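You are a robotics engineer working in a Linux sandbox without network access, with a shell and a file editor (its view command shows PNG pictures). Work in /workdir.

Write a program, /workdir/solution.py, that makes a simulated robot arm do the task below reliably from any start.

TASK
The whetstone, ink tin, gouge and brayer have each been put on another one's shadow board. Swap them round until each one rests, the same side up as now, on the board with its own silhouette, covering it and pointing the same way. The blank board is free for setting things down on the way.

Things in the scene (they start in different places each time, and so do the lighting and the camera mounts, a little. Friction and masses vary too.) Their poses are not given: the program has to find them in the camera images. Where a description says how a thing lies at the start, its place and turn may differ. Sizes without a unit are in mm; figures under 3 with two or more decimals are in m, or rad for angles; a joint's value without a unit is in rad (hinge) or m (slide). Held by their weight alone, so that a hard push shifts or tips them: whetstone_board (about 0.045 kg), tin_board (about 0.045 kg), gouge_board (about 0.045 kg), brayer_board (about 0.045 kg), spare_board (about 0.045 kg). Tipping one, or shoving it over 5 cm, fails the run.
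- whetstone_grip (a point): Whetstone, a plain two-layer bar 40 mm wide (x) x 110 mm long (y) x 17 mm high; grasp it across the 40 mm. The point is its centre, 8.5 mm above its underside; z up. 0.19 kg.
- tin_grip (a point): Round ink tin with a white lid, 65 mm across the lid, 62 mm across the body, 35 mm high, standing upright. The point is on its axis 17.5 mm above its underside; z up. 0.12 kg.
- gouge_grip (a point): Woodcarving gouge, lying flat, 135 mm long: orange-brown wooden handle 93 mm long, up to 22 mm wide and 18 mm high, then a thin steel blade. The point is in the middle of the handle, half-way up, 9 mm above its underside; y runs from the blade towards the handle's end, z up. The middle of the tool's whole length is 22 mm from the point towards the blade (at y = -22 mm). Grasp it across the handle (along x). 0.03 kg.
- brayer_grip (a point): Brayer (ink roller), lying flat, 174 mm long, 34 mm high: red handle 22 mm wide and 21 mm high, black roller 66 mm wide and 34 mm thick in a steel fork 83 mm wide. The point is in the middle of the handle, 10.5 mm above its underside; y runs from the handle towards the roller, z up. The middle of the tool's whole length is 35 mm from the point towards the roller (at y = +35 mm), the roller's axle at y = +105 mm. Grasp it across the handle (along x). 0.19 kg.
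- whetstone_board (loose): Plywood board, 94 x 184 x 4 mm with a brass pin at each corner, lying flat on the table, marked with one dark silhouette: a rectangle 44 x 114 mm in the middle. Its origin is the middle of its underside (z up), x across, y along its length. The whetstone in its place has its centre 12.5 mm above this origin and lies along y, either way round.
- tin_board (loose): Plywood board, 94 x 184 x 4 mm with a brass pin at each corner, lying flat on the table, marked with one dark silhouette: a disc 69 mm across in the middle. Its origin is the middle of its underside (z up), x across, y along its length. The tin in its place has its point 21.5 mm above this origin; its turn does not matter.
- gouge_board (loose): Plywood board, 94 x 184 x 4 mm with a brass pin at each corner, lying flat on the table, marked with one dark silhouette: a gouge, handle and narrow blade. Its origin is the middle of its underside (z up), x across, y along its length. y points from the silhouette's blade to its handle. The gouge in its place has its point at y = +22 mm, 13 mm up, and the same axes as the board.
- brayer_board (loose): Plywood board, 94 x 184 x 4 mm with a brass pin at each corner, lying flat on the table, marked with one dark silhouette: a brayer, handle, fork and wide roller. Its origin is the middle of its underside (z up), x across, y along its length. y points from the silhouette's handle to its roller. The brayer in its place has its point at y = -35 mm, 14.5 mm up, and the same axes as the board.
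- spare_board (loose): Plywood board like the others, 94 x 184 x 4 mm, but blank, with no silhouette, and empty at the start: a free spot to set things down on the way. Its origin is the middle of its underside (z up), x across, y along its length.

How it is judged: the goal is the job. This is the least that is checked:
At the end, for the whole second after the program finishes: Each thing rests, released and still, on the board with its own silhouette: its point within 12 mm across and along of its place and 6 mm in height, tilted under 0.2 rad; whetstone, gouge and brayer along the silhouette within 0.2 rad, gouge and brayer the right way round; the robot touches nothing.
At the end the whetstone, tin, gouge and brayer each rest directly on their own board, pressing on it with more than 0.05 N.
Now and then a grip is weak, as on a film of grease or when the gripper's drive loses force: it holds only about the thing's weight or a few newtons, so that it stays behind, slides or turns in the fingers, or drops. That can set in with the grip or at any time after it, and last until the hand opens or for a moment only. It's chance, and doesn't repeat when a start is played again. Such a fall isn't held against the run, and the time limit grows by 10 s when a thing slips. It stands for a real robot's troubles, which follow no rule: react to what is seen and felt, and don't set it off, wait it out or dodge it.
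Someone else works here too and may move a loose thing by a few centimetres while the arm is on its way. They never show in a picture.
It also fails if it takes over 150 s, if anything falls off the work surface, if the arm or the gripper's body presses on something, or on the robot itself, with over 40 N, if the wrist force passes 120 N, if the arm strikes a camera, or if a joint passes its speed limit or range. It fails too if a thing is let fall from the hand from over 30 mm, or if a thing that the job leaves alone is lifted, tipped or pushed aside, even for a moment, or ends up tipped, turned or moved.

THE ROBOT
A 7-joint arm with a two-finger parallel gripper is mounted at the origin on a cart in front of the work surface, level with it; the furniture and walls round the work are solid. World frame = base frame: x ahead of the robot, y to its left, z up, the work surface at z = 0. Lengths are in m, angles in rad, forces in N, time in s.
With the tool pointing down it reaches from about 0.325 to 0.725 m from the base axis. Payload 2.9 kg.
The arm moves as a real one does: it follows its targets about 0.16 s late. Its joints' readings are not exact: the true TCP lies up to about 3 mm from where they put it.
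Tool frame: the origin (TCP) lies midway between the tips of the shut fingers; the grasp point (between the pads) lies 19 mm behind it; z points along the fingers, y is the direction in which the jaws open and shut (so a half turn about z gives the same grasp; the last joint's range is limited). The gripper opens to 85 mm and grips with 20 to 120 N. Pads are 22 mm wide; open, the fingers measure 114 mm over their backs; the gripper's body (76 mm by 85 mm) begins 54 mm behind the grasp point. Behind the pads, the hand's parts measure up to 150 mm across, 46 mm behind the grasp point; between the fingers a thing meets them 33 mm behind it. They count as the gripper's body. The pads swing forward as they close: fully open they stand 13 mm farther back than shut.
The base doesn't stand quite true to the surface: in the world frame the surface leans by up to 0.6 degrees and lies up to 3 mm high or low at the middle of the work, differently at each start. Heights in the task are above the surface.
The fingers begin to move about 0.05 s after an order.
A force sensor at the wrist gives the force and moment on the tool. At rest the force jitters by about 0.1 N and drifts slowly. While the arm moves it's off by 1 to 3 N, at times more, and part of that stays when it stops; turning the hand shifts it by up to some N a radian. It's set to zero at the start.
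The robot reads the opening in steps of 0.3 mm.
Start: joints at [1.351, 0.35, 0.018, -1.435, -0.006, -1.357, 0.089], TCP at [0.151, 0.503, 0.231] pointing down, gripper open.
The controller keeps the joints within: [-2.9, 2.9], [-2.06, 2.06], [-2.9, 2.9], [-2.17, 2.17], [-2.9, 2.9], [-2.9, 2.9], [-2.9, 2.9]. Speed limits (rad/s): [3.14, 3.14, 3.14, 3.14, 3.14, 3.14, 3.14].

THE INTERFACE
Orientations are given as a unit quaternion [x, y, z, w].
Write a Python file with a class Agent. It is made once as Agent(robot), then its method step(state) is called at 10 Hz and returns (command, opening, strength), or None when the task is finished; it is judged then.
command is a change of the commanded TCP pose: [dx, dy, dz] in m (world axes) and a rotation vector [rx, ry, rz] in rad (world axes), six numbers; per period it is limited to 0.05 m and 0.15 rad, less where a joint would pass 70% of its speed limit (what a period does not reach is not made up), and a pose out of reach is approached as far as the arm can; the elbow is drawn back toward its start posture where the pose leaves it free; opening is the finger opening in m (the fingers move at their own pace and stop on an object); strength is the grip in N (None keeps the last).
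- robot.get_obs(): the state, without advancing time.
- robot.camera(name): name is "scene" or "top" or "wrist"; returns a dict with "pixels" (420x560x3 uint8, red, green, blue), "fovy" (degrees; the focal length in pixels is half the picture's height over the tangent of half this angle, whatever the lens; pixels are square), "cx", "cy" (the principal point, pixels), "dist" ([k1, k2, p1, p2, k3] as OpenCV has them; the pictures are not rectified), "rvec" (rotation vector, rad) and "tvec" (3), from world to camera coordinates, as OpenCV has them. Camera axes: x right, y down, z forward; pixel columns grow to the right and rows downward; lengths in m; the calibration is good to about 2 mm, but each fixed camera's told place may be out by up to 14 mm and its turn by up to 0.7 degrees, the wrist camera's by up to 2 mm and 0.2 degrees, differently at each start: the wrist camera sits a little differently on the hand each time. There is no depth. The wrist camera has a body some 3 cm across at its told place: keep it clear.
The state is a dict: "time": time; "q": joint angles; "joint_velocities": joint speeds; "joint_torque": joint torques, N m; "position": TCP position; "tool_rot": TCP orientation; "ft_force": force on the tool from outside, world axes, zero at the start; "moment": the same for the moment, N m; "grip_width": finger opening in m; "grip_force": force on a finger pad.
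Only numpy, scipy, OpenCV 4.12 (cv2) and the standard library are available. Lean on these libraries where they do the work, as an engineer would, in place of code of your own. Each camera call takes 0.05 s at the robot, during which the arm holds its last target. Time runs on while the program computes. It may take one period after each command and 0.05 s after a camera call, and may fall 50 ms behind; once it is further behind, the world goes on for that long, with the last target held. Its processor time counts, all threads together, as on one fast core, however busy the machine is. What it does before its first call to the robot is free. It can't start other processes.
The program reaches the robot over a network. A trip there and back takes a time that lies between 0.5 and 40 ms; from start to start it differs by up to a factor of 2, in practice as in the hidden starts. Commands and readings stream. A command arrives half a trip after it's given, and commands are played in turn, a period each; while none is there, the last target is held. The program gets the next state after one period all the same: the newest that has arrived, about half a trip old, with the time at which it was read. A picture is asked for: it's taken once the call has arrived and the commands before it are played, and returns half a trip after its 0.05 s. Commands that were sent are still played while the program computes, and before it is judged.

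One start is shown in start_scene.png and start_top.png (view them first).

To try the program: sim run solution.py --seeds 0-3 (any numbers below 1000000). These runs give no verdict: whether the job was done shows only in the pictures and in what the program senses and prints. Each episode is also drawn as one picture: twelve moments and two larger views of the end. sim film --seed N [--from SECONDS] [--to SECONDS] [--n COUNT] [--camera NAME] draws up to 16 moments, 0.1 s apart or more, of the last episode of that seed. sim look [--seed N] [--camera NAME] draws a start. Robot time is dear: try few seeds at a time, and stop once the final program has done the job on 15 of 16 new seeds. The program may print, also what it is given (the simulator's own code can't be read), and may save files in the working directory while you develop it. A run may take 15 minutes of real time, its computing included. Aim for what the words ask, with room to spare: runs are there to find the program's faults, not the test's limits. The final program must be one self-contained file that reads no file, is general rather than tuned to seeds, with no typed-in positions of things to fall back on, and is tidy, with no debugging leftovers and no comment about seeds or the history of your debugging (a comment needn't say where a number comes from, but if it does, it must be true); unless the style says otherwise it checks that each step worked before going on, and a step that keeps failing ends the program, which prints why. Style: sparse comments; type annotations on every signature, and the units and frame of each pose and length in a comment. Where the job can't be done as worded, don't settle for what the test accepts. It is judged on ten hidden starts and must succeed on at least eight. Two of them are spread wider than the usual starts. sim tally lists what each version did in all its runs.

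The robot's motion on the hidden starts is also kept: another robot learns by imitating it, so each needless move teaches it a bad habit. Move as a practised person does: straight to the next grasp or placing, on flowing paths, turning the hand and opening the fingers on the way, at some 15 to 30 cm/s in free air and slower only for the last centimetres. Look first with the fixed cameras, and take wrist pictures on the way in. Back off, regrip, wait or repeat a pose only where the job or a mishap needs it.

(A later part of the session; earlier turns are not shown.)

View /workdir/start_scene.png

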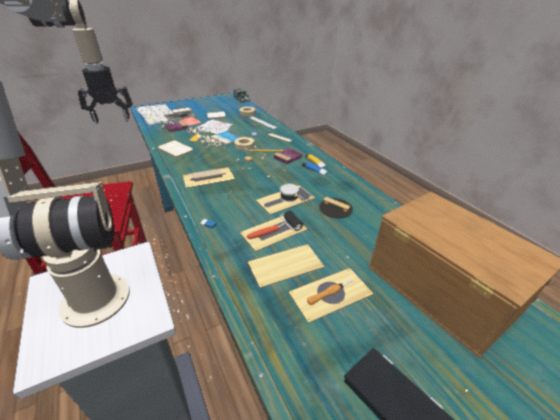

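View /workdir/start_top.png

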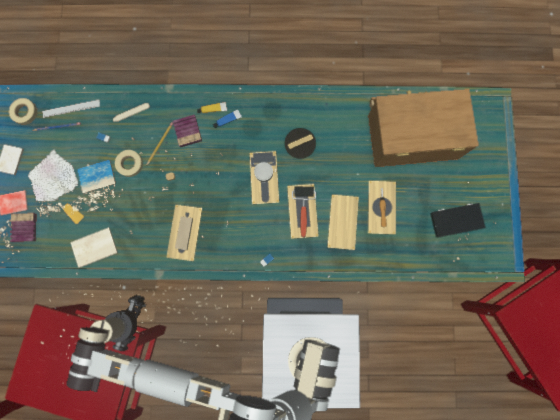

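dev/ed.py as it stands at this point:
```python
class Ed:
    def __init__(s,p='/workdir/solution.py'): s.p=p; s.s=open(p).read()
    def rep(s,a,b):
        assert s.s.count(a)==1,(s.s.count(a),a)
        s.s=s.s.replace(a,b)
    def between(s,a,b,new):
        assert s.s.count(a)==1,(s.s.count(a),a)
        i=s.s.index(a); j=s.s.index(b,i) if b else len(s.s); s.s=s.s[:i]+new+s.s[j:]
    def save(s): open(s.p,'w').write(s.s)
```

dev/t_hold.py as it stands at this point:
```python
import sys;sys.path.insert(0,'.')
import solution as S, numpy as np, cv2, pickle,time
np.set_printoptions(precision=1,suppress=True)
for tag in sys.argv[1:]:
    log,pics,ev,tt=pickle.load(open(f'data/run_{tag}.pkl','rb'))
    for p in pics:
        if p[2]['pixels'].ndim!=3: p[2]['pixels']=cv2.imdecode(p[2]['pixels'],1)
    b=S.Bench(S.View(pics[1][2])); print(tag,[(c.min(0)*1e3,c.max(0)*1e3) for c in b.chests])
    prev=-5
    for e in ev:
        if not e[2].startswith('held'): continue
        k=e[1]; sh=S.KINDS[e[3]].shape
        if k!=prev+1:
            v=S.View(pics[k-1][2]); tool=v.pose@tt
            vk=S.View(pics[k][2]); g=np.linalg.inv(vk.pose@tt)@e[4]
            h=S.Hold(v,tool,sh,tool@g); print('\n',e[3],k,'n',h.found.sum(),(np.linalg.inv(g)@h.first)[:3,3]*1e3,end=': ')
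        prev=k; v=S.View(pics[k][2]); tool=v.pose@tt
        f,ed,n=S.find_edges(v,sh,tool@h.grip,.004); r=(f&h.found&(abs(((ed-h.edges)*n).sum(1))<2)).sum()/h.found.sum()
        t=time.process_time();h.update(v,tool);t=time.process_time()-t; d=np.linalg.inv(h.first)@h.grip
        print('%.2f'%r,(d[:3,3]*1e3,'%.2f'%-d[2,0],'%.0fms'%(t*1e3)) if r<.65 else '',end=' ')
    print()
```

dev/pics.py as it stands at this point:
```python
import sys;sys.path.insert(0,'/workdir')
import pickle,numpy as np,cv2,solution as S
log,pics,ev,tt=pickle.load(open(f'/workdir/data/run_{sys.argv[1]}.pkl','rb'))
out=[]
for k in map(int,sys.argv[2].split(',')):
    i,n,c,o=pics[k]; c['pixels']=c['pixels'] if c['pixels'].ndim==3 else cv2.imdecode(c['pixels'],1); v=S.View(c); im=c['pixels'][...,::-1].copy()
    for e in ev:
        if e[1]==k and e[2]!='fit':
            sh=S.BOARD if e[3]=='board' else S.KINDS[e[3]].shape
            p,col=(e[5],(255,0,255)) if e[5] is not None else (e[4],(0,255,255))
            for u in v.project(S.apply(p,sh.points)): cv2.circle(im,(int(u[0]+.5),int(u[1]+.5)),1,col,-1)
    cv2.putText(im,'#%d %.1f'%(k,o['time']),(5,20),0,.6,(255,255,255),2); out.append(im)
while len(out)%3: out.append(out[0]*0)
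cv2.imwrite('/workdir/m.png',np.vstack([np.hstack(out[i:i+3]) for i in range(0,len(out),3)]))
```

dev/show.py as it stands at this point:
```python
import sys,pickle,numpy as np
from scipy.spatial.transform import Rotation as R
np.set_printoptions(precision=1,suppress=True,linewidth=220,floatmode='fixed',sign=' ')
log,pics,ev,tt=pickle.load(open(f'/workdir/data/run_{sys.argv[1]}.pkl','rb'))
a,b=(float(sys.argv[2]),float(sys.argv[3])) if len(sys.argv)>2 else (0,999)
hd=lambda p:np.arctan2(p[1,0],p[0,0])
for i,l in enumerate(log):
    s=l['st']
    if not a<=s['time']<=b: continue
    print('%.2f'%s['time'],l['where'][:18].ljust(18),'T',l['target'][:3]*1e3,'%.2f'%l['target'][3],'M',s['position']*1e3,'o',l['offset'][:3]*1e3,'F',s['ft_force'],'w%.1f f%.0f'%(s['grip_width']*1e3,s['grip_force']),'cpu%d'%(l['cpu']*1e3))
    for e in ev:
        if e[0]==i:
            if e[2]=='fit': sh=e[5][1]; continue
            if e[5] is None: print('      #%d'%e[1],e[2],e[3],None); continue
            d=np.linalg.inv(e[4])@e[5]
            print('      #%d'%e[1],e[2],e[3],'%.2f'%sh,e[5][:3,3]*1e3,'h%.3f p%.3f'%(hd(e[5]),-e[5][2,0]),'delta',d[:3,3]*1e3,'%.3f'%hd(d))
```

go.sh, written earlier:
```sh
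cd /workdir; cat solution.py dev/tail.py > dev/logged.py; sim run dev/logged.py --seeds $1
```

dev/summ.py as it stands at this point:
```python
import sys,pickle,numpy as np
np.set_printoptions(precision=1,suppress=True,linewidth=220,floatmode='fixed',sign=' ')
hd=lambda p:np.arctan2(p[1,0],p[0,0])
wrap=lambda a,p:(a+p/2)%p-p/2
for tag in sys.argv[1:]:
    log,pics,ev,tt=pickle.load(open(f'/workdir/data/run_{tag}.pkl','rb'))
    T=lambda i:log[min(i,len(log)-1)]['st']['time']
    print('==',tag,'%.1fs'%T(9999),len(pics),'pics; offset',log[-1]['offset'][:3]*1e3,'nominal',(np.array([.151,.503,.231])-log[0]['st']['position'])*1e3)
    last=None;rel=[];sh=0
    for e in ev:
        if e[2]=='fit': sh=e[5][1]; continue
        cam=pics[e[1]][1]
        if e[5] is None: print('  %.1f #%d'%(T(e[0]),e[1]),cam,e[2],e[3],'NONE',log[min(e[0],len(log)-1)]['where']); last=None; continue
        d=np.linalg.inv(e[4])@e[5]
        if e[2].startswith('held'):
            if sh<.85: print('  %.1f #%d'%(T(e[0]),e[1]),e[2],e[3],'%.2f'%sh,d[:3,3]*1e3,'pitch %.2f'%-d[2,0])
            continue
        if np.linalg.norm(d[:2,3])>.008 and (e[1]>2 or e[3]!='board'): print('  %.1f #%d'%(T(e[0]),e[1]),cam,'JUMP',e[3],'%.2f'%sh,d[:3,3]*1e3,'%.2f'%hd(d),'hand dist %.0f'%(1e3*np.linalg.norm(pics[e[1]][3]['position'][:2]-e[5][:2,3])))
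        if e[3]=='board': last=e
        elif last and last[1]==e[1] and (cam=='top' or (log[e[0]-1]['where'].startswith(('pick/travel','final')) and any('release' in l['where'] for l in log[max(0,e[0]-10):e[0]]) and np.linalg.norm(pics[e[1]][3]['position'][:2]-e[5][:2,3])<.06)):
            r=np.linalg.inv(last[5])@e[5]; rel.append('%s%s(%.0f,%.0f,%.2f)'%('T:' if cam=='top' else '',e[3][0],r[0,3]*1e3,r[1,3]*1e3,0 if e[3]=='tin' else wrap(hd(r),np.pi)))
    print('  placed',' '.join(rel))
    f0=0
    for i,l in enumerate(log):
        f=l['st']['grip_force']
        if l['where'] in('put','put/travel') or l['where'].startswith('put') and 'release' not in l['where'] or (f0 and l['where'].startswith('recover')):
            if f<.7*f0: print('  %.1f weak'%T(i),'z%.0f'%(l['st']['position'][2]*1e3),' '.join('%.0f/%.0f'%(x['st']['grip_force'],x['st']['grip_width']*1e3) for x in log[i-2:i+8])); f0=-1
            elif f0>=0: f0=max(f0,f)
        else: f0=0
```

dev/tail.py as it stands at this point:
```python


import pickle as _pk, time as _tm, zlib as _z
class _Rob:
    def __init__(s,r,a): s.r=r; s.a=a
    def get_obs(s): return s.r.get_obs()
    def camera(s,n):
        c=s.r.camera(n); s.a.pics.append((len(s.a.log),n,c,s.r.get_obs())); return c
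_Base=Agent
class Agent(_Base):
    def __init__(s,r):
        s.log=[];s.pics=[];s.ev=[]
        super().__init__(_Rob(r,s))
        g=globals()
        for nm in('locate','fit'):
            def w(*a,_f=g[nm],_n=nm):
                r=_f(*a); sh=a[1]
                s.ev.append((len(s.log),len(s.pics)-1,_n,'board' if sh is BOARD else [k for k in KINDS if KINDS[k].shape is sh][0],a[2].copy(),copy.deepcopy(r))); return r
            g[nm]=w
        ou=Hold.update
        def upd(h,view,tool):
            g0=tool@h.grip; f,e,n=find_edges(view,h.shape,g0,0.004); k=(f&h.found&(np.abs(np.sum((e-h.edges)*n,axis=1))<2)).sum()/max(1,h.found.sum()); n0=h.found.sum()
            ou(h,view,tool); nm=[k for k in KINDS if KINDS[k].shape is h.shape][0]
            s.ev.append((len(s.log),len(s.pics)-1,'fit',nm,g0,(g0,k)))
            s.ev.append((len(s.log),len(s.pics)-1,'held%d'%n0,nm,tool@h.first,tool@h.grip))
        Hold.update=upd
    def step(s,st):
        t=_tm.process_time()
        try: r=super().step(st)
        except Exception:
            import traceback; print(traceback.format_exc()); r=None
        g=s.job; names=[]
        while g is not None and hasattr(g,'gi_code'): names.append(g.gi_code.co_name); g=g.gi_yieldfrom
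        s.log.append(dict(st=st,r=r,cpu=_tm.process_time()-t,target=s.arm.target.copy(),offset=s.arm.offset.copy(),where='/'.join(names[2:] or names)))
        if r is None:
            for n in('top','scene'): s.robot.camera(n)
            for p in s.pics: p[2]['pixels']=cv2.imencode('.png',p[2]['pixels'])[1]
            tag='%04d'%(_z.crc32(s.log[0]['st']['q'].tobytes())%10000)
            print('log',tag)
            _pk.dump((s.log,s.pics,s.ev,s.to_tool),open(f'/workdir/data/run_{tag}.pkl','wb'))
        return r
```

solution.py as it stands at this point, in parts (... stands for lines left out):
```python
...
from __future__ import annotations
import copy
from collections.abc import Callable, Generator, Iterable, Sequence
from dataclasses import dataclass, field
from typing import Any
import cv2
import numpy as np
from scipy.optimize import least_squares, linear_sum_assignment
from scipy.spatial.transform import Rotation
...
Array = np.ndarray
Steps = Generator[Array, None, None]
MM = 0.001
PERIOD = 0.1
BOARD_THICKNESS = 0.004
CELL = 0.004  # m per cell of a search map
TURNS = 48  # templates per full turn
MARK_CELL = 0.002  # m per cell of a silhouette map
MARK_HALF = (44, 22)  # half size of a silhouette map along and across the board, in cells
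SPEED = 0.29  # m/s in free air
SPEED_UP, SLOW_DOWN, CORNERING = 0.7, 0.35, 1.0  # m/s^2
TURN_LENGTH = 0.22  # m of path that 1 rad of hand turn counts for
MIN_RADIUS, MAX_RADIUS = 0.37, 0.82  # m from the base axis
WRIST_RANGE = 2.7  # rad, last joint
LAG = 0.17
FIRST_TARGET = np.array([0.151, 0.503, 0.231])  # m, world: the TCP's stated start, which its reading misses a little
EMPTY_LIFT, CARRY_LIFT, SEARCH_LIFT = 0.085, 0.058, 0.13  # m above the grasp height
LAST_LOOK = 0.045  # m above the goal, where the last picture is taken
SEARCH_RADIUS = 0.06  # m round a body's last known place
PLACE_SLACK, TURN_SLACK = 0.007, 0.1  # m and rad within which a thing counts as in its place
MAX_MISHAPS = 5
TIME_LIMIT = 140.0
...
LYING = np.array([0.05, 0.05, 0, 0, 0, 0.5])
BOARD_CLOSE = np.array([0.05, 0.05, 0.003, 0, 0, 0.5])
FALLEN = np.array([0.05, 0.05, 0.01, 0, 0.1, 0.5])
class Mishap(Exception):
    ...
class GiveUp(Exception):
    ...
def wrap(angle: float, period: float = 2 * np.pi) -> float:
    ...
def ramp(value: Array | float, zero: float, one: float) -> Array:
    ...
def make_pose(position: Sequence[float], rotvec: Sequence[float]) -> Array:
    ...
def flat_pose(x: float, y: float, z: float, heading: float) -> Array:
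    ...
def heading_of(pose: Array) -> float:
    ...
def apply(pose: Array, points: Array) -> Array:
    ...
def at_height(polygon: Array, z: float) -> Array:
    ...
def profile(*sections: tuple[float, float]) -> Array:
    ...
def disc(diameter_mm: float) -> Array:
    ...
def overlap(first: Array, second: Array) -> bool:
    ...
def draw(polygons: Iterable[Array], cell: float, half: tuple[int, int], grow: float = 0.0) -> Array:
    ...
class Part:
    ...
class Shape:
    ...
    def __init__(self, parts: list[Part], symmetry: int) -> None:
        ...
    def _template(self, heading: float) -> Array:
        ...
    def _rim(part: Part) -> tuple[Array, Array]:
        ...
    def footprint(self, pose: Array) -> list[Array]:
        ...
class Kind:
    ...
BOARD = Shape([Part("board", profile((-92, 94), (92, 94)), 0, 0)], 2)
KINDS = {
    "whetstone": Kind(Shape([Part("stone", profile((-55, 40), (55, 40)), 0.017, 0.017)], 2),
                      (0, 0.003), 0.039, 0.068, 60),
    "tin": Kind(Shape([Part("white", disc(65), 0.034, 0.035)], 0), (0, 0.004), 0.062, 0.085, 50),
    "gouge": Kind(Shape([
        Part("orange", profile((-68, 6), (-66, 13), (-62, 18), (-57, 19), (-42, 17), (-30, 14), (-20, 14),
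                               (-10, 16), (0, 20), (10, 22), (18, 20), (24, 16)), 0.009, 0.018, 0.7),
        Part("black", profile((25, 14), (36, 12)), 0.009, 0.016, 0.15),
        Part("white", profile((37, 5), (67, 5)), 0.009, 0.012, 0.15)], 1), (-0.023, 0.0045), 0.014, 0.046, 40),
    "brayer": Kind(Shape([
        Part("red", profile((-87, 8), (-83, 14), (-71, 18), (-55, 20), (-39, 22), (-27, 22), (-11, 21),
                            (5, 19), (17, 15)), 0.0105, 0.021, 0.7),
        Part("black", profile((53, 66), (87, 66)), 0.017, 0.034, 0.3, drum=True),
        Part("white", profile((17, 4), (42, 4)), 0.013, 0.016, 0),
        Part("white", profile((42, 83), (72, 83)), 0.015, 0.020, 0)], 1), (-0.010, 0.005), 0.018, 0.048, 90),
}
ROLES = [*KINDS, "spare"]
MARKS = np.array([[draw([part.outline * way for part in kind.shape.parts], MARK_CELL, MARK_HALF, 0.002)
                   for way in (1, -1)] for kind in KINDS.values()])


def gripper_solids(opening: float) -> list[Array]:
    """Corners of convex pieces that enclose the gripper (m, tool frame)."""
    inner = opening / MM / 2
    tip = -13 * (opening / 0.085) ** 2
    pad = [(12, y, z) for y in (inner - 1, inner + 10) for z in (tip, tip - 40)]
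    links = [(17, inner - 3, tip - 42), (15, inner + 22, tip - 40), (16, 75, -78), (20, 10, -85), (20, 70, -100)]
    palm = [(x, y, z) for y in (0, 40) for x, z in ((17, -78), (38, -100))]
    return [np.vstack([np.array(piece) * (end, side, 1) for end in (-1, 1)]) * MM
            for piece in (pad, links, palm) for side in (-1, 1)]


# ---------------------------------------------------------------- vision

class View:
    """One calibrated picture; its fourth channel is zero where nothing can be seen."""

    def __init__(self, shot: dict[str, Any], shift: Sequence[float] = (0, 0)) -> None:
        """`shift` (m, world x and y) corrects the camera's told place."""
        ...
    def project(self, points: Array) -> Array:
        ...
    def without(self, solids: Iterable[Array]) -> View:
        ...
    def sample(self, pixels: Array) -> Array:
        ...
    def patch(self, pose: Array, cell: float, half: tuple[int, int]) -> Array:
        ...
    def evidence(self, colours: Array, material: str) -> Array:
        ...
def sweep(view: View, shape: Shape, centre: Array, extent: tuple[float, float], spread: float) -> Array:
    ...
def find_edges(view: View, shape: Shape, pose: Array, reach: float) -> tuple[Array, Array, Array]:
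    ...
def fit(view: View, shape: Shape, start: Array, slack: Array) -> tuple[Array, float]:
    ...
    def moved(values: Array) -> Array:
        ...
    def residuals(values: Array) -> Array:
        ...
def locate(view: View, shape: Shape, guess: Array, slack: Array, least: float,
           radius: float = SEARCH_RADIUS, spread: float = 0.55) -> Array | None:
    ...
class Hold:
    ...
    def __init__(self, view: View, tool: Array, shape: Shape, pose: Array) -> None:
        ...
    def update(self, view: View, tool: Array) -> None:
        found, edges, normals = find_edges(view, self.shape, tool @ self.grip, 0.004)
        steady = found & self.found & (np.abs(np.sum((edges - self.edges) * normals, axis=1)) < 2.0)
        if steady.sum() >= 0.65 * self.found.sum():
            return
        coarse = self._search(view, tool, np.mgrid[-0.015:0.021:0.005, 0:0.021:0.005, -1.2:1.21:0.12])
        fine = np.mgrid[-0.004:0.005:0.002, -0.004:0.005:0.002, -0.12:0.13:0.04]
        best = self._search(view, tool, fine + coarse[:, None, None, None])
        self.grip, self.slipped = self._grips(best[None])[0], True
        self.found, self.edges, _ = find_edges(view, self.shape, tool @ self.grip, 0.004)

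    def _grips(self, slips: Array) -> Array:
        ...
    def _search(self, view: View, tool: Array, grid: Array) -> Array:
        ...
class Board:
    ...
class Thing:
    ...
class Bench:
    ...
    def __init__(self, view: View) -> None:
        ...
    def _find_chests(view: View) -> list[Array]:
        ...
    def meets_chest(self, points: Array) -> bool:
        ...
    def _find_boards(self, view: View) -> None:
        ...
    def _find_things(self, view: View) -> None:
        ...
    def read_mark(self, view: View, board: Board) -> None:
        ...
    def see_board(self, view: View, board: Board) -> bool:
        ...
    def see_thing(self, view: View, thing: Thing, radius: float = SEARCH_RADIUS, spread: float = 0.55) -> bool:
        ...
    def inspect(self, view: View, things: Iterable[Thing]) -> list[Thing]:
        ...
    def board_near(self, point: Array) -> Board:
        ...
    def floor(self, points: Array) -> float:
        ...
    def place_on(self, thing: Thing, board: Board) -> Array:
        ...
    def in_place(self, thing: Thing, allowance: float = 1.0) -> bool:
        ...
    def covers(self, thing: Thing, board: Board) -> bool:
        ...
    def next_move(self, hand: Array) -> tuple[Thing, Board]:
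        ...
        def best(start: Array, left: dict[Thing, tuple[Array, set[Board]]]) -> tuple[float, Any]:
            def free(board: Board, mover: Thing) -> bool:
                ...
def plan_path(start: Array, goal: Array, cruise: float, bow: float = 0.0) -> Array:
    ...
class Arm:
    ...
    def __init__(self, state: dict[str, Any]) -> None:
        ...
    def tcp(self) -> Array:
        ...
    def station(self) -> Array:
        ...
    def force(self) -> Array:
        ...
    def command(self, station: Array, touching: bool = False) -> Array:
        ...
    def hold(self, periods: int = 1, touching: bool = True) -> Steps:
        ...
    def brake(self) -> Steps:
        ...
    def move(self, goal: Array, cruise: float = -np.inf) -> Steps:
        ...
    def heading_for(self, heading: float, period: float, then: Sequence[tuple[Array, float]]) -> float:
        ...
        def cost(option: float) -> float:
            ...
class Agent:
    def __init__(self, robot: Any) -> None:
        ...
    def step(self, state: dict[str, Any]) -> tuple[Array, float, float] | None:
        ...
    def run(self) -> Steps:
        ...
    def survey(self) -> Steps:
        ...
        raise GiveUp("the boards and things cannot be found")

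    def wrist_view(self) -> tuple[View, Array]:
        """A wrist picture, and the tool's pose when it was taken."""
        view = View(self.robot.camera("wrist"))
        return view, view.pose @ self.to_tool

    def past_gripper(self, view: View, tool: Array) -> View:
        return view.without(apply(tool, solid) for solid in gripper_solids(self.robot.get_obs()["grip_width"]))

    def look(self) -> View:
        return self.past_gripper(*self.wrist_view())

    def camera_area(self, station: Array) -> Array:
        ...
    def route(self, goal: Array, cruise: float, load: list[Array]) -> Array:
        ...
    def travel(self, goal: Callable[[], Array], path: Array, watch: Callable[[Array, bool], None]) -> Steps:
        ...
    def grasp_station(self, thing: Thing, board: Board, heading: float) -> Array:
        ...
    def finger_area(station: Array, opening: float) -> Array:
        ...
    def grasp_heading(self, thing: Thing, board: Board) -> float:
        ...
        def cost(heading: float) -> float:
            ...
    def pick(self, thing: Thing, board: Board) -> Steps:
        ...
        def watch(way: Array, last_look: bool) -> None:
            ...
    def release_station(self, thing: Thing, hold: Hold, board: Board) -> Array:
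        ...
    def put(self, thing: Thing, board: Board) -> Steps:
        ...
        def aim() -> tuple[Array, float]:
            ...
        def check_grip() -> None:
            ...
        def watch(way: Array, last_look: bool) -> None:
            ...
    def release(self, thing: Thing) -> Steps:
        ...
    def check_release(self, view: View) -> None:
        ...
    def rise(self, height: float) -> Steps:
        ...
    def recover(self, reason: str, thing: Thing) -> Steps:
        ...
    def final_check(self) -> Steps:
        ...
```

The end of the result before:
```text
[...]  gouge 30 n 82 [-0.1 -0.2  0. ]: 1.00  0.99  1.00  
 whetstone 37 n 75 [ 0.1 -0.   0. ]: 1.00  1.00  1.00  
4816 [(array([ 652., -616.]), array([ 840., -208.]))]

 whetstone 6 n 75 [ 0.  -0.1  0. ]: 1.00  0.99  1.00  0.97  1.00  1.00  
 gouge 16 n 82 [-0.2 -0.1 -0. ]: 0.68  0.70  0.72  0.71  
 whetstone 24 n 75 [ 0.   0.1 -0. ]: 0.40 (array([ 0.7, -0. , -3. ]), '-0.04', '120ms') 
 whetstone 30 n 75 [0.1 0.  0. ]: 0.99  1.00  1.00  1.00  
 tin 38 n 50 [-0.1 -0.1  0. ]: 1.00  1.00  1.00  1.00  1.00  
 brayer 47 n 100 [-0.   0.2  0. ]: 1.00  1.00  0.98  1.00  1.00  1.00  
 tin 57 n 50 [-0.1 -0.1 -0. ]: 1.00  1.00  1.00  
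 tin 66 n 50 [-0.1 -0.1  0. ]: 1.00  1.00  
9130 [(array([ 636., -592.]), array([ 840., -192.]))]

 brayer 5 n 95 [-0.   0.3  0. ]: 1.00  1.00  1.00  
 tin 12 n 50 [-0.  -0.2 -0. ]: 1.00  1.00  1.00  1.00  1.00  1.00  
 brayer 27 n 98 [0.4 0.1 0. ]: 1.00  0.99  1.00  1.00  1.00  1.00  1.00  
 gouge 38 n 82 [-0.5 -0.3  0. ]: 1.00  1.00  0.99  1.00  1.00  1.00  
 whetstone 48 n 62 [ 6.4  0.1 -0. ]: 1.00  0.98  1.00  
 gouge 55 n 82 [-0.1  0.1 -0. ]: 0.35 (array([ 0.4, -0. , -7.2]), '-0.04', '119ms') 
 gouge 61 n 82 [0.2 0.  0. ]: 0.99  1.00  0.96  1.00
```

```bash
cd /workdir; python3 - <<'E'
import solution as S, numpy as np, cv2, pickle
log,pics,ev,tt=pickle.load(open('data/run_9130.pkl','rb'))
e=[e for e in ev if e[2].startswith('held') and e[1]==48][0]
g=np.linalg.inv(S.View(pics[48][2]).pose@tt)@e[4]
out=[];out2=[]
for k in (46,47,48):
    v=S.View(pics[k][2]); tool=v.pose@tt; sh=S.KINDS['whetstone'].shape
    im=pics[k][2]['pixels'][...,::-1].copy()
    if k==47:
        h=S.Hold(v,tool,sh,tool@g)
        for p,c in((tool@g,(0,255,255)),(tool@h.first,(255,0,255))):
            for u in v.project(S.apply(p,sh.points)): cv2.circle(im,(int(u[0]+.5),int(u[1]+.5)),1,c,-1)
    out.append(im); out2.append(np.dstack([((v.evidence(v.image,'stone')+1)*127).astype(np.uint8)]*3))
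    print(v.bench_light,v.image[250,265],v.image[120,265],v.image[200,190])
cv2.imwrite('m.png',np.vstack([np.hstack(out),np.hstack(out2)]))
E
```

View /workdir/m.png

```text
4.787491742782046 [229 214 155 255] [228 212 154 255] [ 94 116  93 255]
4.727387818712341 [193 178 151 255] [ 90  93  91 255] [217 195 142 255]
4.787491742782046 [205 189 162 255] [101 103 100 255] [232 215 158 255]
```

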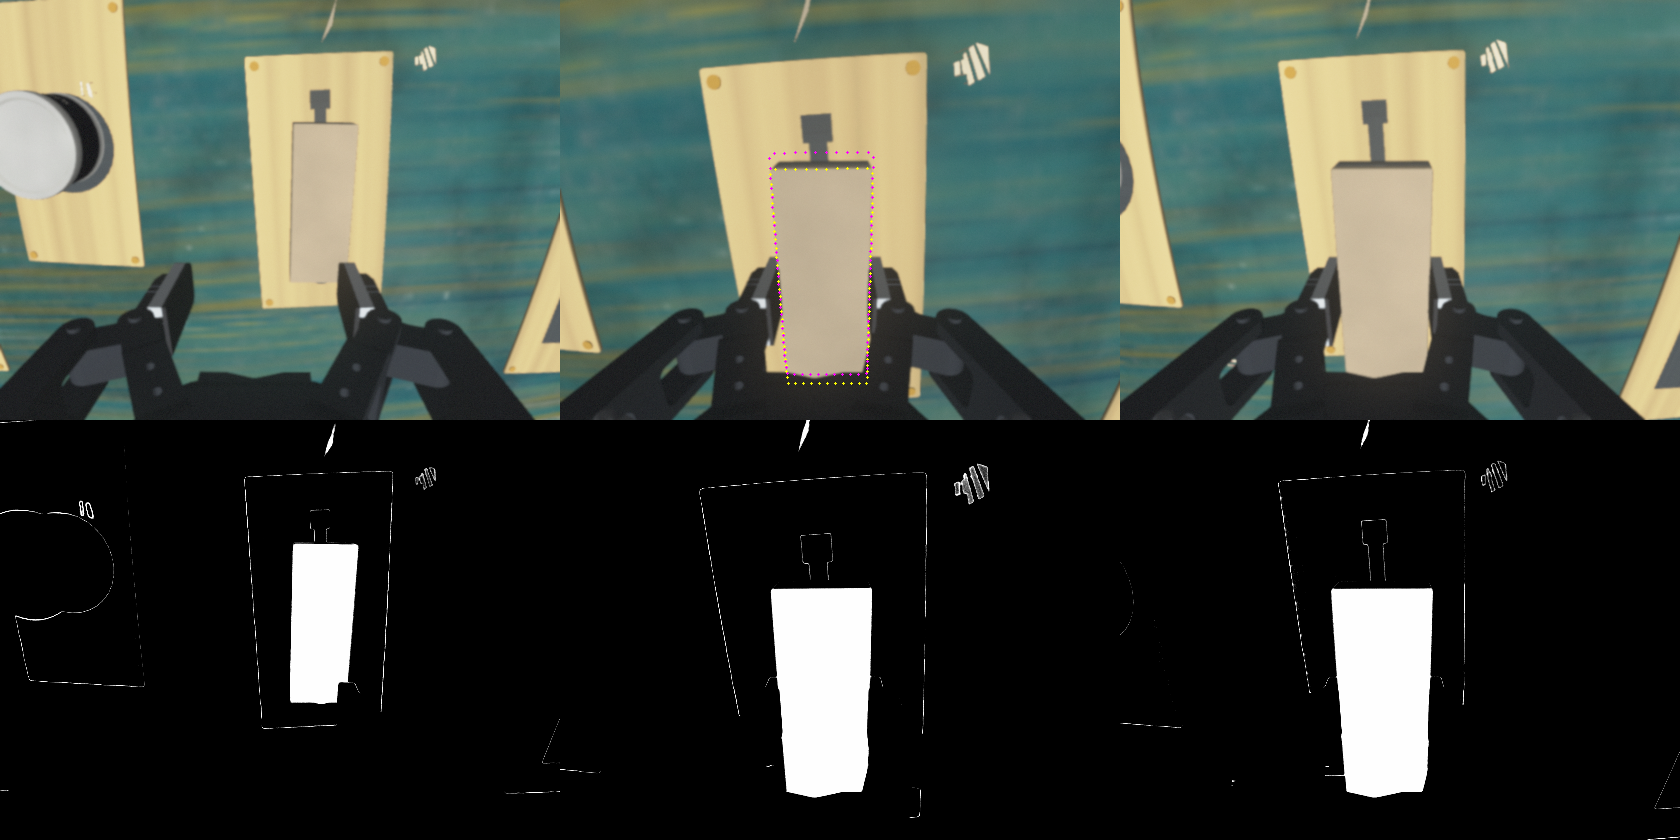

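```bash
cd /workdir; python3 - <<'E'
import sys;sys.path.insert(0,'dev')
from ed import Ed
e=Ed()
e.between("def gripper_solids","# ---------------------------------------------------------------- vision",'''PALM = np.array([(side * x, y, z) for side in (-1, 1) for y in (-40, 40)
                 for x, z in ((19, -77), (38, -98))]) * MM  # m, tool frame


def finger_solids(opening: float) -> list[Array]:
    """Corners of convex pieces that enclose the fingers (m, tool frame)."""
    inner = opening / MM / 2
    tip = -13 * (opening / 0.085) ** 2
    pad = [(12, y, z) for y in (inner - 1, inner + 11) for z in (tip, tip - 40)]
    links = [(17, inner - 3, tip - 42), (15, inner + 22, tip - 40), (16, 75, -78), (20, 10, -85), (20, 70, -100)]
    return [np.vstack([np.array(piece) * (end, side, 1) for end in (-1, 1)]) * MM
            for piece in (pad, links) for side in (-1, 1)]


''')
e.rep("""        return view, view.pose @ self.to_tool
""","""        tool = view.pose @ self.to_tool
        return view.without([apply(tool, PALM)]), tool
""")
e.s=e.s.replace("past_gripper","past_fingers").replace("gripper_solids","finger_solids")
e.rep("0.65 * self.found.sum()","0.78 * self.found.sum()")
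e.save()
t=Ed('dev/t_hold.py'); t.rep("tool=v.pose@tt\n            vk","tool=v.pose@tt; v=v.without([S.apply(tool,S.PALM)])\n            vk"); t.rep("tool=v.pose@tt\n        f,","tool=v.pose@tt; v=v.without([S.apply(tool,S.PALM)])\n        f,"); t.rep("r<.65","r<.78"); t.save()
E
python3 dev/t_hold.py 4816 9130; bash dev/go.sh 5-10 | tee out.txt; python3 dev/summ.py $(grep -o 'log [0-9]*' out.txt | cut -c5-)
```

```text
4816 [(array([ 652., -616.]), array([ 840., -208.]))]

 whetstone 6 n 58 [ 0.  -0.1 -0. ]: 1.00  0.98  1.00  0.97  1.00  1.00  
 gouge 16 n 82 [-0.3 -0.1 -0. ]: 0.70 (array([-2., -0., -0.]), '0.00', '226ms') 0.99  1.00  0.99  
 whetstone 24 n 57 [ 0.   0.1 -0. ]: 0.39 (array([ 1.4, -0. , -6. ]), '-0.08', '204ms') 
 whetstone 30 n 58 [0.1 0.  0. ]: 0.98  1.00  1.00  1.00  
 tin 38 n 37 [ 0.1 -0.1 -0. ]: 1.00  1.00  1.00  1.00  1.00  
 brayer 47 n 90 [-0.   0.2  0. ]: 1.00  1.00  0.99  1.00  1.00  1.00  
 tin 57 n 37 [ 0.1 -0.1 -0. ]: 1.00  1.00  1.00  
 tin 66 n 37 [ 0.1 -0.1  0. ]: 1.00  1.00  
9130 [(array([ 636., -592.]), array([ 840., -192.]))]

 brayer 5 n 89 [-0.   0.2  0. ]: 1.00  1.00  1.00  
 tin 12 n 38 [ 0.  -0.2  0. ]: 1.00  1.00  1.00  1.00  1.00  1.00  
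 brayer 27 n 91 [0.4 0.1 0. ]: 1.00  0.99  1.00  1.00  1.00  1.00  1.00  
 gouge 38 n 82 [-0.5 -0.3  0. ]: 1.00  1.00  0.99  1.00  1.00  1.00  
 whetstone 48 n 57 [ 0.4  0.2 -0. ]: 1.00  1.00  1.00  
 gouge 55 n 80 [-0.1  0.1 -0. ]: 0.38 (array([ 0.4, -0. , -7.1]), '-0.04', '82ms') 
 gouge 61 n 80 [0.2 0.  0. ]: 0.99  1.00  0.96  1.00  
seed 5: ran (31.92 s, 0.53 s of it while the program computed)
  peaks (forces smoothed over 0.04 s; joint_speed as a share of its limit): {'wrist_N': 16.91, 'joint_speed': 0.24}
  printed:
    done: every thing is on its own board
    log 2276
seed 6: ran (41.22 s, 0.78 s of it while the program computed)
  peaks (forces smoothed over 0.04 s; joint_speed as a share of its limit): {'wrist_N': 16.06, 'joint_speed': 0.27}
  printed:
    done: every thing is on its own board
    log 5087
seed 7: ran (35.32 s, 0.54 s of it while the program computed)
  peaks (forces smoothed over 0.04 s; joint_speed as a share of its limit): {'wrist_N': 18.69, 'joint_speed': 0.26}
  printed:
    done: every thing is on its own board
    log 7332
seed 8: ran (34.06 s, 0.68 s of it while the program computed)
  peaks (forces smoothed over 0.04 s; joint_speed as a share of its limit): {'wrist_N': 20.24, 'joint_speed': 0.34}
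  printed:
    done: every thing is on its own board
    log 5217
seed 9: ran (36.7 s, 0.72 s of it while the program computed)
  peaks (forces smoothed over 0.04 s; joint_speed as a share of its limit): {'wrist_N': 24.47, 'joint_speed': 0.33}
  printed:
    29.5 s: the gouge has been moved off its silhouette
    done: every thing is on its own board
    log 4699
seed 10: ran (38.63 s, 0.58 s of it while the program computed)
  peaks (forces smoothed over 0.04 s; joint_speed as a share of its limit): {'wrist_N': 20.76, 'joint_speed': 0.3}
  printed:
    26.1 s: the whetstone slipped out of the fingers
    done: every thing is on its own board
    log 3233
seed 5 drawn, picture: /workdir/pics/film_14_5.png
seed 6 drawn, picture: /workdir/pics/film_14_6.png
seed 7 drawn, picture: /workdir/pics/film_14_7.png
seed 8 drawn, picture: /workdir/pics/film_14_8.png
seed 9 drawn, picture: /workdir/pics/film_14_9.png
seed 10 drawn, picture: /workdir/pics/film_14_10.png
6 run
== 2276 30.2s 50 pics; offset [-0.5  0.1  3.2] nominal [ 1.0 -0.9  2.6]
  13.2 #21 wrist locate board NONE run/put
  13.9 #23 wrist locate board NONE run/put
  22.7 #35 wrist locate board NONE run/put
  placed T:w(-2,3,0.01) T:t(3,-1,0.00) T:b(1,-3,-0.03)
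== 5087 39.3s 60 pics; offset [ 4.6 -1.4  1.1] nominal [ 6.0 -1.8  0.2]
  25.3 #36 held38 tin 0.13 [ 0.0  0.0 -5.0] pitch -0.00
  31.8 #47 wrist locate board NONE run/put
  placed T:w(0,3,-0.01) T:g(4,1,-0.04) T:b(0,-2,-0.01)
== 7332 33.5s 55 pics; offset [-0.8  0.6  0.4] nominal [ 0.3 -0.7  0.0]
  16.1 #24 wrist locate board NONE run/put
  placed T:t(2,-1,0.00) T:g(1,-1,0.01) T:b(2,-0,-0.00)
== 5217 32.3s 54 pics; offset [ 2.0  1.9  3.0] nominal [ 3.3  1.5  2.4]
  9.7 #16 held58 whetstone 0.84 [ 0.0  0.0  0.0] pitch 0.00
  14.8 #23 wrist locate board NONE run/put
  15.5 #25 wrist locate board NONE run/put
  placed T:w(0,2,0.03) T:g(4,1,-0.04) T:b(1,1,0.02)
== 4699 34.9s 54 pics; offset [ 2.8 -1.3  2.8] nominal [ 4.7 -1.4  2.5]
  10.8 #14 held90 brayer 0.40 [-5.4  0.1 -4.5] pitch 0.04
  29.5 #43 top locate gouge NONE rise/move
  34.9 #51 top locate board NONE run
  34.9 #51 top locate board NONE run
  placed T:w(-0,1,0.05) T:b(1,0,-0.04) T:w(-1,-2,0.01) T:t(1,0,0.00)
== 3233 36.8s 60 pics; offset [ 3.9  1.3  5.6] nominal [ 5.2  0.9  5.2]
  11.0 #19 wrist locate board NONE run/put
  26.0 #39 held58 whetstone 0.14 [  3.0  -0.0 -17.0] pitch 0.00
  placed T:w(1,2,-0.03) T:t(5,2,0.00) T:b(0,-0,-0.00)
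```

```bash
cd /workdir; sed -i "s|'/'.join(names\[2:\] or names)|'/'.join(names[1:] or names)|" dev/tail.py; sed -i "s|^    T=lambda|    for l in log: l['where']=l['where'].replace('run/','')\n    T=lambda|; s|^    f0=0|    k=sorted(range(len(log)),key=lambda i:-np.linalg.norm(log[i]['st']['ft_force']))[:4]; print('  force',[('%.1f'%T(i),log[i]['where'][-12:],int(np.linalg.norm(log[i]['st']['ft_force']))) for i in k])\n    f0=0|" dev/summ.py; sed -i "s|if e\[2\]=='fit': sh=e\[5\]\[1\]; continue\$|&|" dev/summ.py; python3 - <<'E'
import re
s=open('/workdir/dev/summ.py').read()
s=s.replace("""(log[e[0]-1]['where'].startswith(('pick/travel','final')) and any('release' in l['where'] for l in log[max(0,e[0]-10):e[0]]) and np.linalg.norm(pics[e[1]][3]['position'][:2]-e[5][:2,3])<.06)""","""(e[1]==min([k for k,p in enumerate(pics) if p[0]>max([i for i in range(e[0]) if 'release' in log[i]['where']],default=1e9)],default=-1))""")
open('/workdir/dev/summ.py','w').write(s)
E
python3 dev/summ.py 2276 5087 7332 5217 4699 3233; python3 dev/pics.py 4699 42,43,14; sim tally | tail -2
```

View /workdir/m.png

```text
== 2276 30.2s 50 pics; offset [-0.5  0.1  3.2] nominal [ 1.0 -0.9  2.6]
  13.2 #21 wrist locate board NONE put
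  13.9 #23 wrist locate board NONE put
  22.7 #35 wrist locate board NONE put
  placed b(-2,3,0.00) w(1,2,-0.01) b(2,-4,-0.01) g(2,2,0.02) t(1,-1,0.00) g(-1,2,-0.00) T:w(-2,3,0.01) T:t(3,-1,0.00) T:b(1,-3,-0.03)
  force [('3.6', 'put', 18), ('29.1', 'release', 13), ('22.5', 'put', 12), ('3.5', 'put', 12)]
  9.9 weak z14 65/38 65/38 32/39 26/39 26/39 26/39 0/45 0/60 0/68 0/68
== 5087 39.3s 60 pics; offset [ 4.6 -1.4  1.1] nominal [ 6.0 -1.8  0.2]
  25.3 #36 held38 tin 0.13 [ 0.0  0.0 -5.0] pitch -0.00
  31.8 #47 wrist locate board NONE put
  placed g(3,1,0.00) w(-0,2,-0.00) g(3,1,-0.00) t(1,1,0.00) b(1,-2,-0.00) t(3,-0,0.00) T:w(0,3,-0.01) T:g(4,1,-0.04) T:b(0,-2,-0.01)
  force [('3.6', 'put', 13), ('36.1', 'put', 10), ('11.7', 'put', 9), ('30.1', 'put', 8)]
  24.9 weak z47 55/61 55/61 8/62 56/61 56/61 56/61 56/61 56/61 56/61 56/61
== 7332 33.5s 55 pics; offset [-0.8  0.6  0.4] nominal [ 0.3 -0.7  0.0]
  16.1 #24 wrist locate board NONE put
  placed t(1,0,0.00) b(3,1,-0.00) t(1,-1,0.00) w(2,4,0.01) g(1,-2,-0.01) w(1,1,-0.00) T:t(2,-1,0.00) T:g(1,-1,0.01) T:b(2,-0,-0.00)
  force [('3.5', 'put', 20), ('9.3', 'put', 13), ('9.2', 'put', 13), ('30.4', 'put', 12)]
== 5217 32.3s 54 pics; offset [ 2.0  1.9  3.0] nominal [ 3.3  1.5  2.4]
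  9.7 #16 held58 whetstone 0.84 [ 0.0  0.0  0.0] pitch 0.00
  14.8 #23 wrist locate board NONE put
  15.5 #25 wrist locate board NONE put
  placed b(2,-1,0.00) w(1,1,-0.01) b(1,0,0.00) t(0,0,0.00) g(3,1,-0.00) t(0,0,0.00) T:w(0,2,0.03) T:g(4,1,-0.04) T:b(1,1,0.02)
  force [('3.7', 'put', 20), ('8.9', 'put', 13), ('3.5', 'put', 12), ('14.6', 'put', 11)]
== 4699 34.9s 54 pics; offset [ 2.8 -1.3  2.8] nominal [ 4.7 -1.4  2.5]
  10.8 #14 held90 brayer 0.40 [-5.4  0.1 -4.5] pitch 0.04
  29.5 #43 top locate gouge NONE rise/move
  34.9 #51 top locate board NONE run
  34.9 #51 top locate board NONE run
  placed t(5,1,0.00) b(2,1,-0.03) w(1,-1,0.01) g(0,2,-0.00) t(-1,0,0.00) T:w(-0,1,0.05) T:b(1,0,-0.04) g(0,-2,0.00) T:w(-1,-2,0.01) T:t(1,0,0.00)
  force [('3.6', 'put', 23), ('3.4', 'put', 13), ('10.0', 'put', 12), ('9.8', 'put', 11)]
== 3233 36.8s 60 pics; offset [ 3.9  1.3  5.6] nominal [ 5.2  0.9  5.2]
  11.0 #19 wrist locate board NONE put
  26.0 #39 held58 whetstone 0.14 [  3.0  -0.0 -17.0] pitch 0.00
  placed t(1,-0,0.00) b(1,1,-0.01) t(2,1,0.00) g(-0,-2,0.01) w(1,0,0.00) g(3,-2,0.01) T:w(1,2,-0.03) T:t(5,2,0.00) T:b(0,-0,-0.00)
  force [('3.4', 'put', 22), ('22.9', 'release', 19), ('6.6', 'release', 18), ('15.7', 'put', 16)]
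  25.8 weak z2 67/38 67/38 10/40 5/40 0/39 0/15 0/13 0/28 0/42 0/57
version 5, dev/logged.py: 6 runs, on seeds 5-10; peak wrist force 24 N, highest fall 0 mm, largest shift of a thing to be left alone 1 mm
The program as it stands hasn't run.
```

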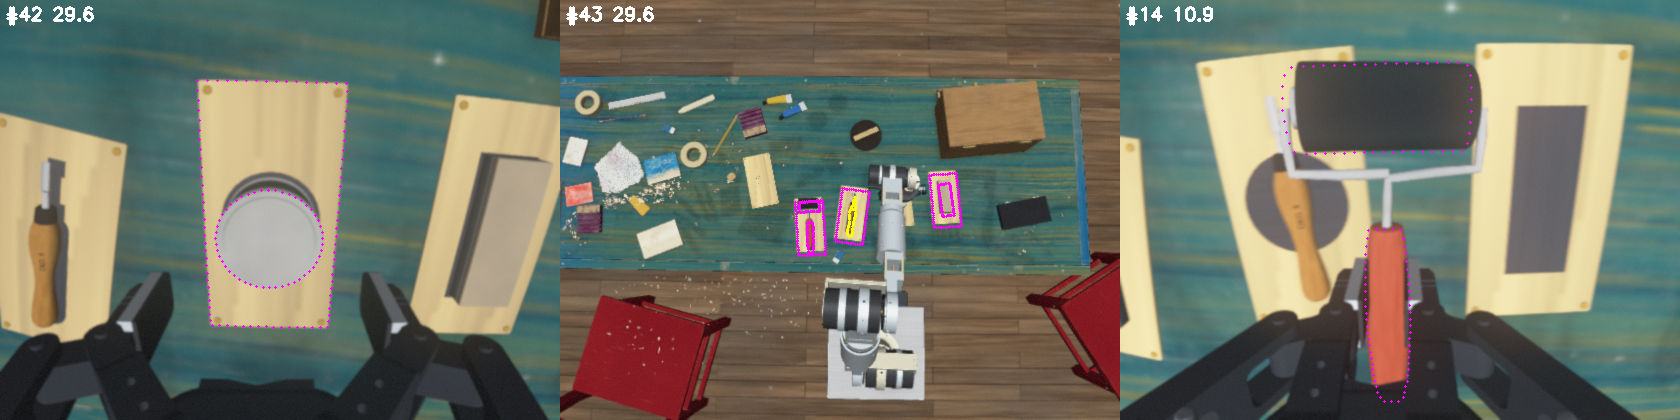

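```bash
cd /workdir; python3 dev/show.py 4699 0 4.2 | cut -c1-170;python3 dev/show.py 3233 22.2 23.3 | cut -c1-170; python3 - <<'E'
import solution as S, numpy as np, cv2, pickle
log,pics,ev,tt=pickle.load(open('data/run_4699.pkl','rb'))
for e in ev:
    if e[1]==43 and e[3]=='gouge': print(e[2],e[4][:3,3],e[5]); g=e[4]
c=pics[43][2]; c['pixels']=cv2.imdecode(c['pixels'],1)
v=S.View(c); sh=S.KINDS['gouge'].shape
m=S.sweep(v,sh,g,(.06,.06),.55); print(m[m[:,0].argmax()])
p=v.patch(g,.0005,(250,120)); 
cv2.imwrite('m.png',np.vstack([p[...,2::-1]]+[np.dstack([((v.evidence(p,k)+1)*127).astype(np.uint8)]*3) for k in sh.materials]))
E
```

View /workdir/m.png

```text
0.00 travel             T [ 148.3  502.5  227.5] 1.28 M [ 146.3  504.4  228.5] o [ 3.8 -1.2  2.0] F [ 0.0  0.0  0.0] w85.5 f0 cpu945
0.52 travel             T [ 154.0  496.9  224.7] 1.25 M [ 146.6  504.3  228.5] o [ 3.4 -0.8  2.2] F [-0.1 -0.3 -0.0] w84.9 f0 cpu0
0.62 travel             T [ 163.6  487.6  220.1] 1.21 M [ 147.9  505.3  228.3] o [ 2.8  0.2  2.7] F [-0.5  0.3  0.6] w84.9 f0 cpu0
0.72 travel             T [ 177.1  474.5  213.6] 1.16 M [ 152.2  500.8  225.6] o [ 2.7  0.5  2.7] F [-1.0  0.4 -0.0] w84.9 f0 cpu0
0.82 travel             T [ 193.2  458.7  205.9] 1.09 M [ 161.1  491.6  221.7] o [ 2.9  0.4  2.6] F [-0.1  0.9  0.4] w84.9 f0 cpu0
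0.92 travel             T [ 209.5  442.8  198.0] 1.02 M [ 173.1  479.4  216.4] o [ 3.0  0.3  2.5] F [-0.3  0.5 -0.1] w84.9 f0 cpu0
1.02 travel             T [ 225.8  426.9  190.2] 0.95 M [ 187.9  465.2  209.8] o [ 3.0  0.3  2.5] F [-0.2 -0.1 -0.8] w84.9 f0 cpu1
1.12 travel             T [ 242.1  411.1  182.3] 0.89 M [ 203.7  450.0  202.5] o [ 3.0  0.3  2.5] F [ 0.1 -0.2  0.3] w84.9 f0 cpu0
1.22 travel             T [ 258.4  395.2  174.5] 0.82 M [ 219.8  434.4  194.8] o [ 3.0  0.3  2.5] F [-0.1 -0.2 -0.5] w84.9 f0 cpu0
1.32 travel             T [ 274.8  379.3  166.6] 0.75 M [ 235.8  418.4  186.9] o [ 3.1  0.2  2.4] F [ 0.1  0.2 -0.7] w84.9 f0 cpu0
1.42 travel             T [ 291.1  363.4  158.8] 0.68 M [ 252.0  402.4  179.0] o [ 3.1  0.2  2.4] F [-0.4  0.3 -0.8] w84.9 f0 cpu1
1.52 travel             T [ 307.4  347.5  150.9] 0.61 M [ 268.2  386.5  172.2] o [ 3.1  0.2  2.4] F [ 0.9  0.2 -0.8] w84.9 f0 cpu0
1.62 travel             T [ 323.7  331.6  143.1] 0.55 M [ 284.7  370.9  166.2] o [ 3.1  0.2  2.5] F [-0.3 -0.6  0.0] w84.9 f0 cpu0
1.72 travel             T [ 340.0  315.8  135.2] 0.48 M [ 300.9  355.1  158.6] o [ 3.1  0.2  2.5] F [-0.2 -0.1  0.3] w84.9 f0 cpu1
1.82 travel             T [ 356.3  299.9  127.4] 0.41 M [ 317.1  339.4  150.8] o [ 3.2  0.2  2.5] F [ 0.1 -1.3  0.4] w84.9 f0 cpu0
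1.92 travel             T [ 372.6  284.0  119.5] 0.34 M [ 333.5  323.5  143.0] o [ 3.2  0.1  2.5] F [ 0.1 -0.3  0.3] w84.9 f0 cpu0
2.02 travel             T [ 384.4  265.8  110.9] 0.27 M [ 349.7  307.7  135.1] o [ 3.2  0.1  2.6] F [-0.2 -1.5 -0.4] w84.9 f0 cpu89
      #2 locate board 0.88 [ 422.7  230.3    2.1] h0.069 p-0.000 delta [-15.4  -4.2  -1.9] -0.005
      #2 locate tin 1.00 [ 413.4  222.9    2.1] h0.000 p-0.000 delta [ 0.8 -2.1  0.0] 0.000
2.17 travel             T [ 395.2  248.6   99.0] 0.21 M [ 372.4  283.7  125.1] o [ 3.2  0.1  2.6] F [ 0.5  0.3 -0.4] w84.9 f0 cpu0
2.27 travel             T [ 404.0  235.5   83.3] 0.16 M [ 382.6  270.3  117.7] o [ 3.2  0.1  2.7] F [ 0.1  0.1  0.3] w84.9 f0 cpu0
2.37 travel             T [ 409.8  227.5   65.3] 0.13 M [ 391.7  257.0  107.3] o [ 3.2  0.1  2.7] F [ 0.6 -0.5  0.7] w84.9 f0 cpu1
2.47 travel             T [ 412.6  224.1   47.7] 0.12 M [ 401.2  243.1   93.7] o [ 3.3  0.1  2.7] F [-0.3 -0.2  0.1] w84.9 f0 cpu80
      #3 locate board 0.97 [ 423.6  230.2    1.9] h0.068 p-0.000 delta [ 0.9 -0.2 -0.2] -0.001
      #3 locate tin 0.96 [ 413.6  224.0    1.9] h0.000 p-0.000 delta [ 0.2  1.1  0.0] 0.000
2.62 travel             T [ 413.3  223.5   32.7] 0.11 M [ 412.4  224.5   72.6] o [ 3.4  0.0  2.7] F [ 1.0 -2.5  1.2] w84.9 f0 cpu1
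2.73 travel             T [ 413.3  223.7   20.9] 0.11 M [ 414.0  222.6   58.2] o [ 3.4 -0.0  2.8] F [ 0.1  0.1  0.2] w84.9 f0 cpu1
2.83 travel             T [ 413.4  223.9   12.6] 0.11 M [ 415.4  220.8   43.7] o [ 3.6 -0.3  2.8] F [-0.3 -0.2 -0.1] w84.9 f0 cpu0
2.92 travel             T [ 413.5  224.0    8.1] 0.11 M [ 416.2  219.7   30.8] o [ 4.0 -0.7  2.8] F [ 0.3  0.2 -0.2] w84.9 f0 cpu1
3.02 travel             T [ 413.6  224.0    5.9] 0.11 M [ 416.1  219.6   20.2] o [ 4.3 -1.2  2.8] F [-0.2 -0.4 -0.3] w84.9 f0 cpu0
3.12 run/pick           T [ 413.6  224.0    5.9] 0.11 M [ 414.8  221.7   13.0] o [ 4.4 -1.4  2.9] F [-0.2  0.0 -0.4] w84.9 f0 cpu1
3.23 run/pick           T [ 413.6  224.0    5.9] 0.11 M [ 413.7  223.4    8.7] o [ 4.4 -1.4  3.0] F [-0.0 -0.1 -0.6] w79.3 f0 cpu0
3.33 run/pick           T [ 413.6  224.0    5.9] 0.11 M [ 413.3  224.2    6.9] o [ 4.4 -1.4  3.0] F [-0.5 -0.2 -0.4] w65.9 f0 cpu0
3.42 run/put            T [ 413.6  224.0    9.3] 0.11 M [ 413.9  224.9    7.1] o [ 4.4 -1.2  3.2] F [ 0.3 -1.6 13.3] w60.9 f57 cpu26
      #4 locate tin 0.58 [ 413.7  223.6    1.9] h0.000 p-0.000 delta [ 0.1 -0.4  0.0] 0.000
3.58 run/put            T [ 413.6  224.0   19.4] 0.11 M [ 414.0  225.0    7.0] o [ 4.5 -1.1  3.3] F [-3.3 -2.2 22.8] w60.9 f58 cpu0
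3.67 run/put            T [ 414.7  225.3   36.0] 0.11 M [ 414.1  225.0    7.2] o [ 4.6 -0.9  3.2] F [ 0.2 -0.5 -0.0] w60.9 f55 cpu0
3.77 run/put            T [ 421.1  232.4   51.0] 0.11 M [ 411.6  223.3   12.1] o [ 4.3 -1.1  3.1] F [ 0.3 -0.5 -2.4] w60.9 f55 cpu0
3.88 run/put            T [ 433.9  246.7   61.5] 0.11 M [ 409.8  222.3   24.1] o [ 3.8 -1.3  3.1] F [-0.8 -1.3 -1.1] w60.9 f55 cpu13
      #5 held38 tin 0.97 [ 409.6  220.9   18.9] h0.001 p0.014 delta [-0.0  0.0  0.0] -0.000
4.03 run/put            T [ 452.0  266.9   66.5] 0.11 M [ 416.7  229.5   42.2] o [ 3.8 -1.4  3.1] F [-1.1 -0.4 -1.3] w60.9 f55 cpu0
4.12 run/put            T [ 471.0  288.2   67.2] 0.11 M [ 426.9  240.2   53.8] o [ 3.7 -1.4  3.0] F [-0.7 -1.4  0.0] w60.9 f55 cpu0
22.28 run/put            T [411.1 -88.8  19.5] -0.14 M [420.8 -77.9  51.8] o [ 4.2  1.6  6.0] F [ 0.7 -0.5  1.4] w14.0 f39 cpu1
22.38 run/put            T [411.2 -88.8  11.1] -0.14 M [417.0 -85.7  41.4] o [ 4.4  1.6  6.1] F [-0.3  0.3  0.6] w14.0 f39 cpu0
22.48 run/put            T [411.3 -88.8   6.5] -0.14 M [414.4 -92.1  30.1] o [ 4.7  1.4  6.1] F [ 0.1 -2.1  0.3] w14.0 f39 cpu0
22.58 run/put            T [411.3 -88.8   4.3] -0.14 M [412.8 -92.8  19.5] o [ 4.8  0.9  6.1] F [-0.1 -0.4 -0.6] w14.0 f39 cpu0
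22.68 run/put            T [411.3 -88.8   3.8] -0.14 M [411.9 -92.1  11.7] o [ 4.8  0.9  6.1] F [ 0.1 -0.3 -0.4] w14.0 f39 cpu0
22.78 run/put            T [411.3 -88.8   3.8] -0.14 M [411.5 -90.7   7.1] o [ 4.8  0.9  6.1] F [ 0.1 -0.4  0.0] w14.0 f39 cpu0
22.88 release            T [411.3 -88.8   5.6] -0.14 M [411.5 -90.5   6.1] o [ 4.8  0.9  6.1] F [-3.5  0.8 19.1] w14.0 f40 cpu0
22.98 release            T [411.3 -88.8   5.6] -0.14 M [412.4 -90.4   5.1] o [ 4.8  0.9  6.1] F [ 0.6 -0.0 -0.2] w19.9 f0 cpu0
23.08 travel             T [411.3 -88.8   9.1] -0.14 M [412.5 -89.9   4.8] o [ 5.0  0.7  6.2] F [ 0.2 -0.0  0.5] w34.7 f0 cpu11
23.18 travel             T [411.3 -88.8  19.3] -0.14 M [412.3 -89.5   4.8] o [ 5.2  0.6  6.1] F [ 0.3 -0.0  0.5] w45.7 f0 cpu0
23.28 travel             T [411.5 -88.9  36.3] -0.14 M [409.7 -88.7   5.4] o [ 4.8  0.7  5.9] F [ 0.1 -0.5 -0.3] w46.0 f0 cpu1
fit [0.46851418 0.08924633 0.0028087 ] (array([[ 0.99085841,  0.13490592,  0.        ,  0.46690749],
       [-0.13490592,  0.99085841,  0.        ,  0.08850608],
       [ 0.        ,  0.        ,  1.        ,  0.0028087 ],
       [ 0.        ,  0.        ,  0.        ,  1.        ]]), 0.0)
locate [0.46451418 0.08924633 0.0028087 ] None
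[ 0.73246527  0.48051418  0.09324633 -0.13089969]
```

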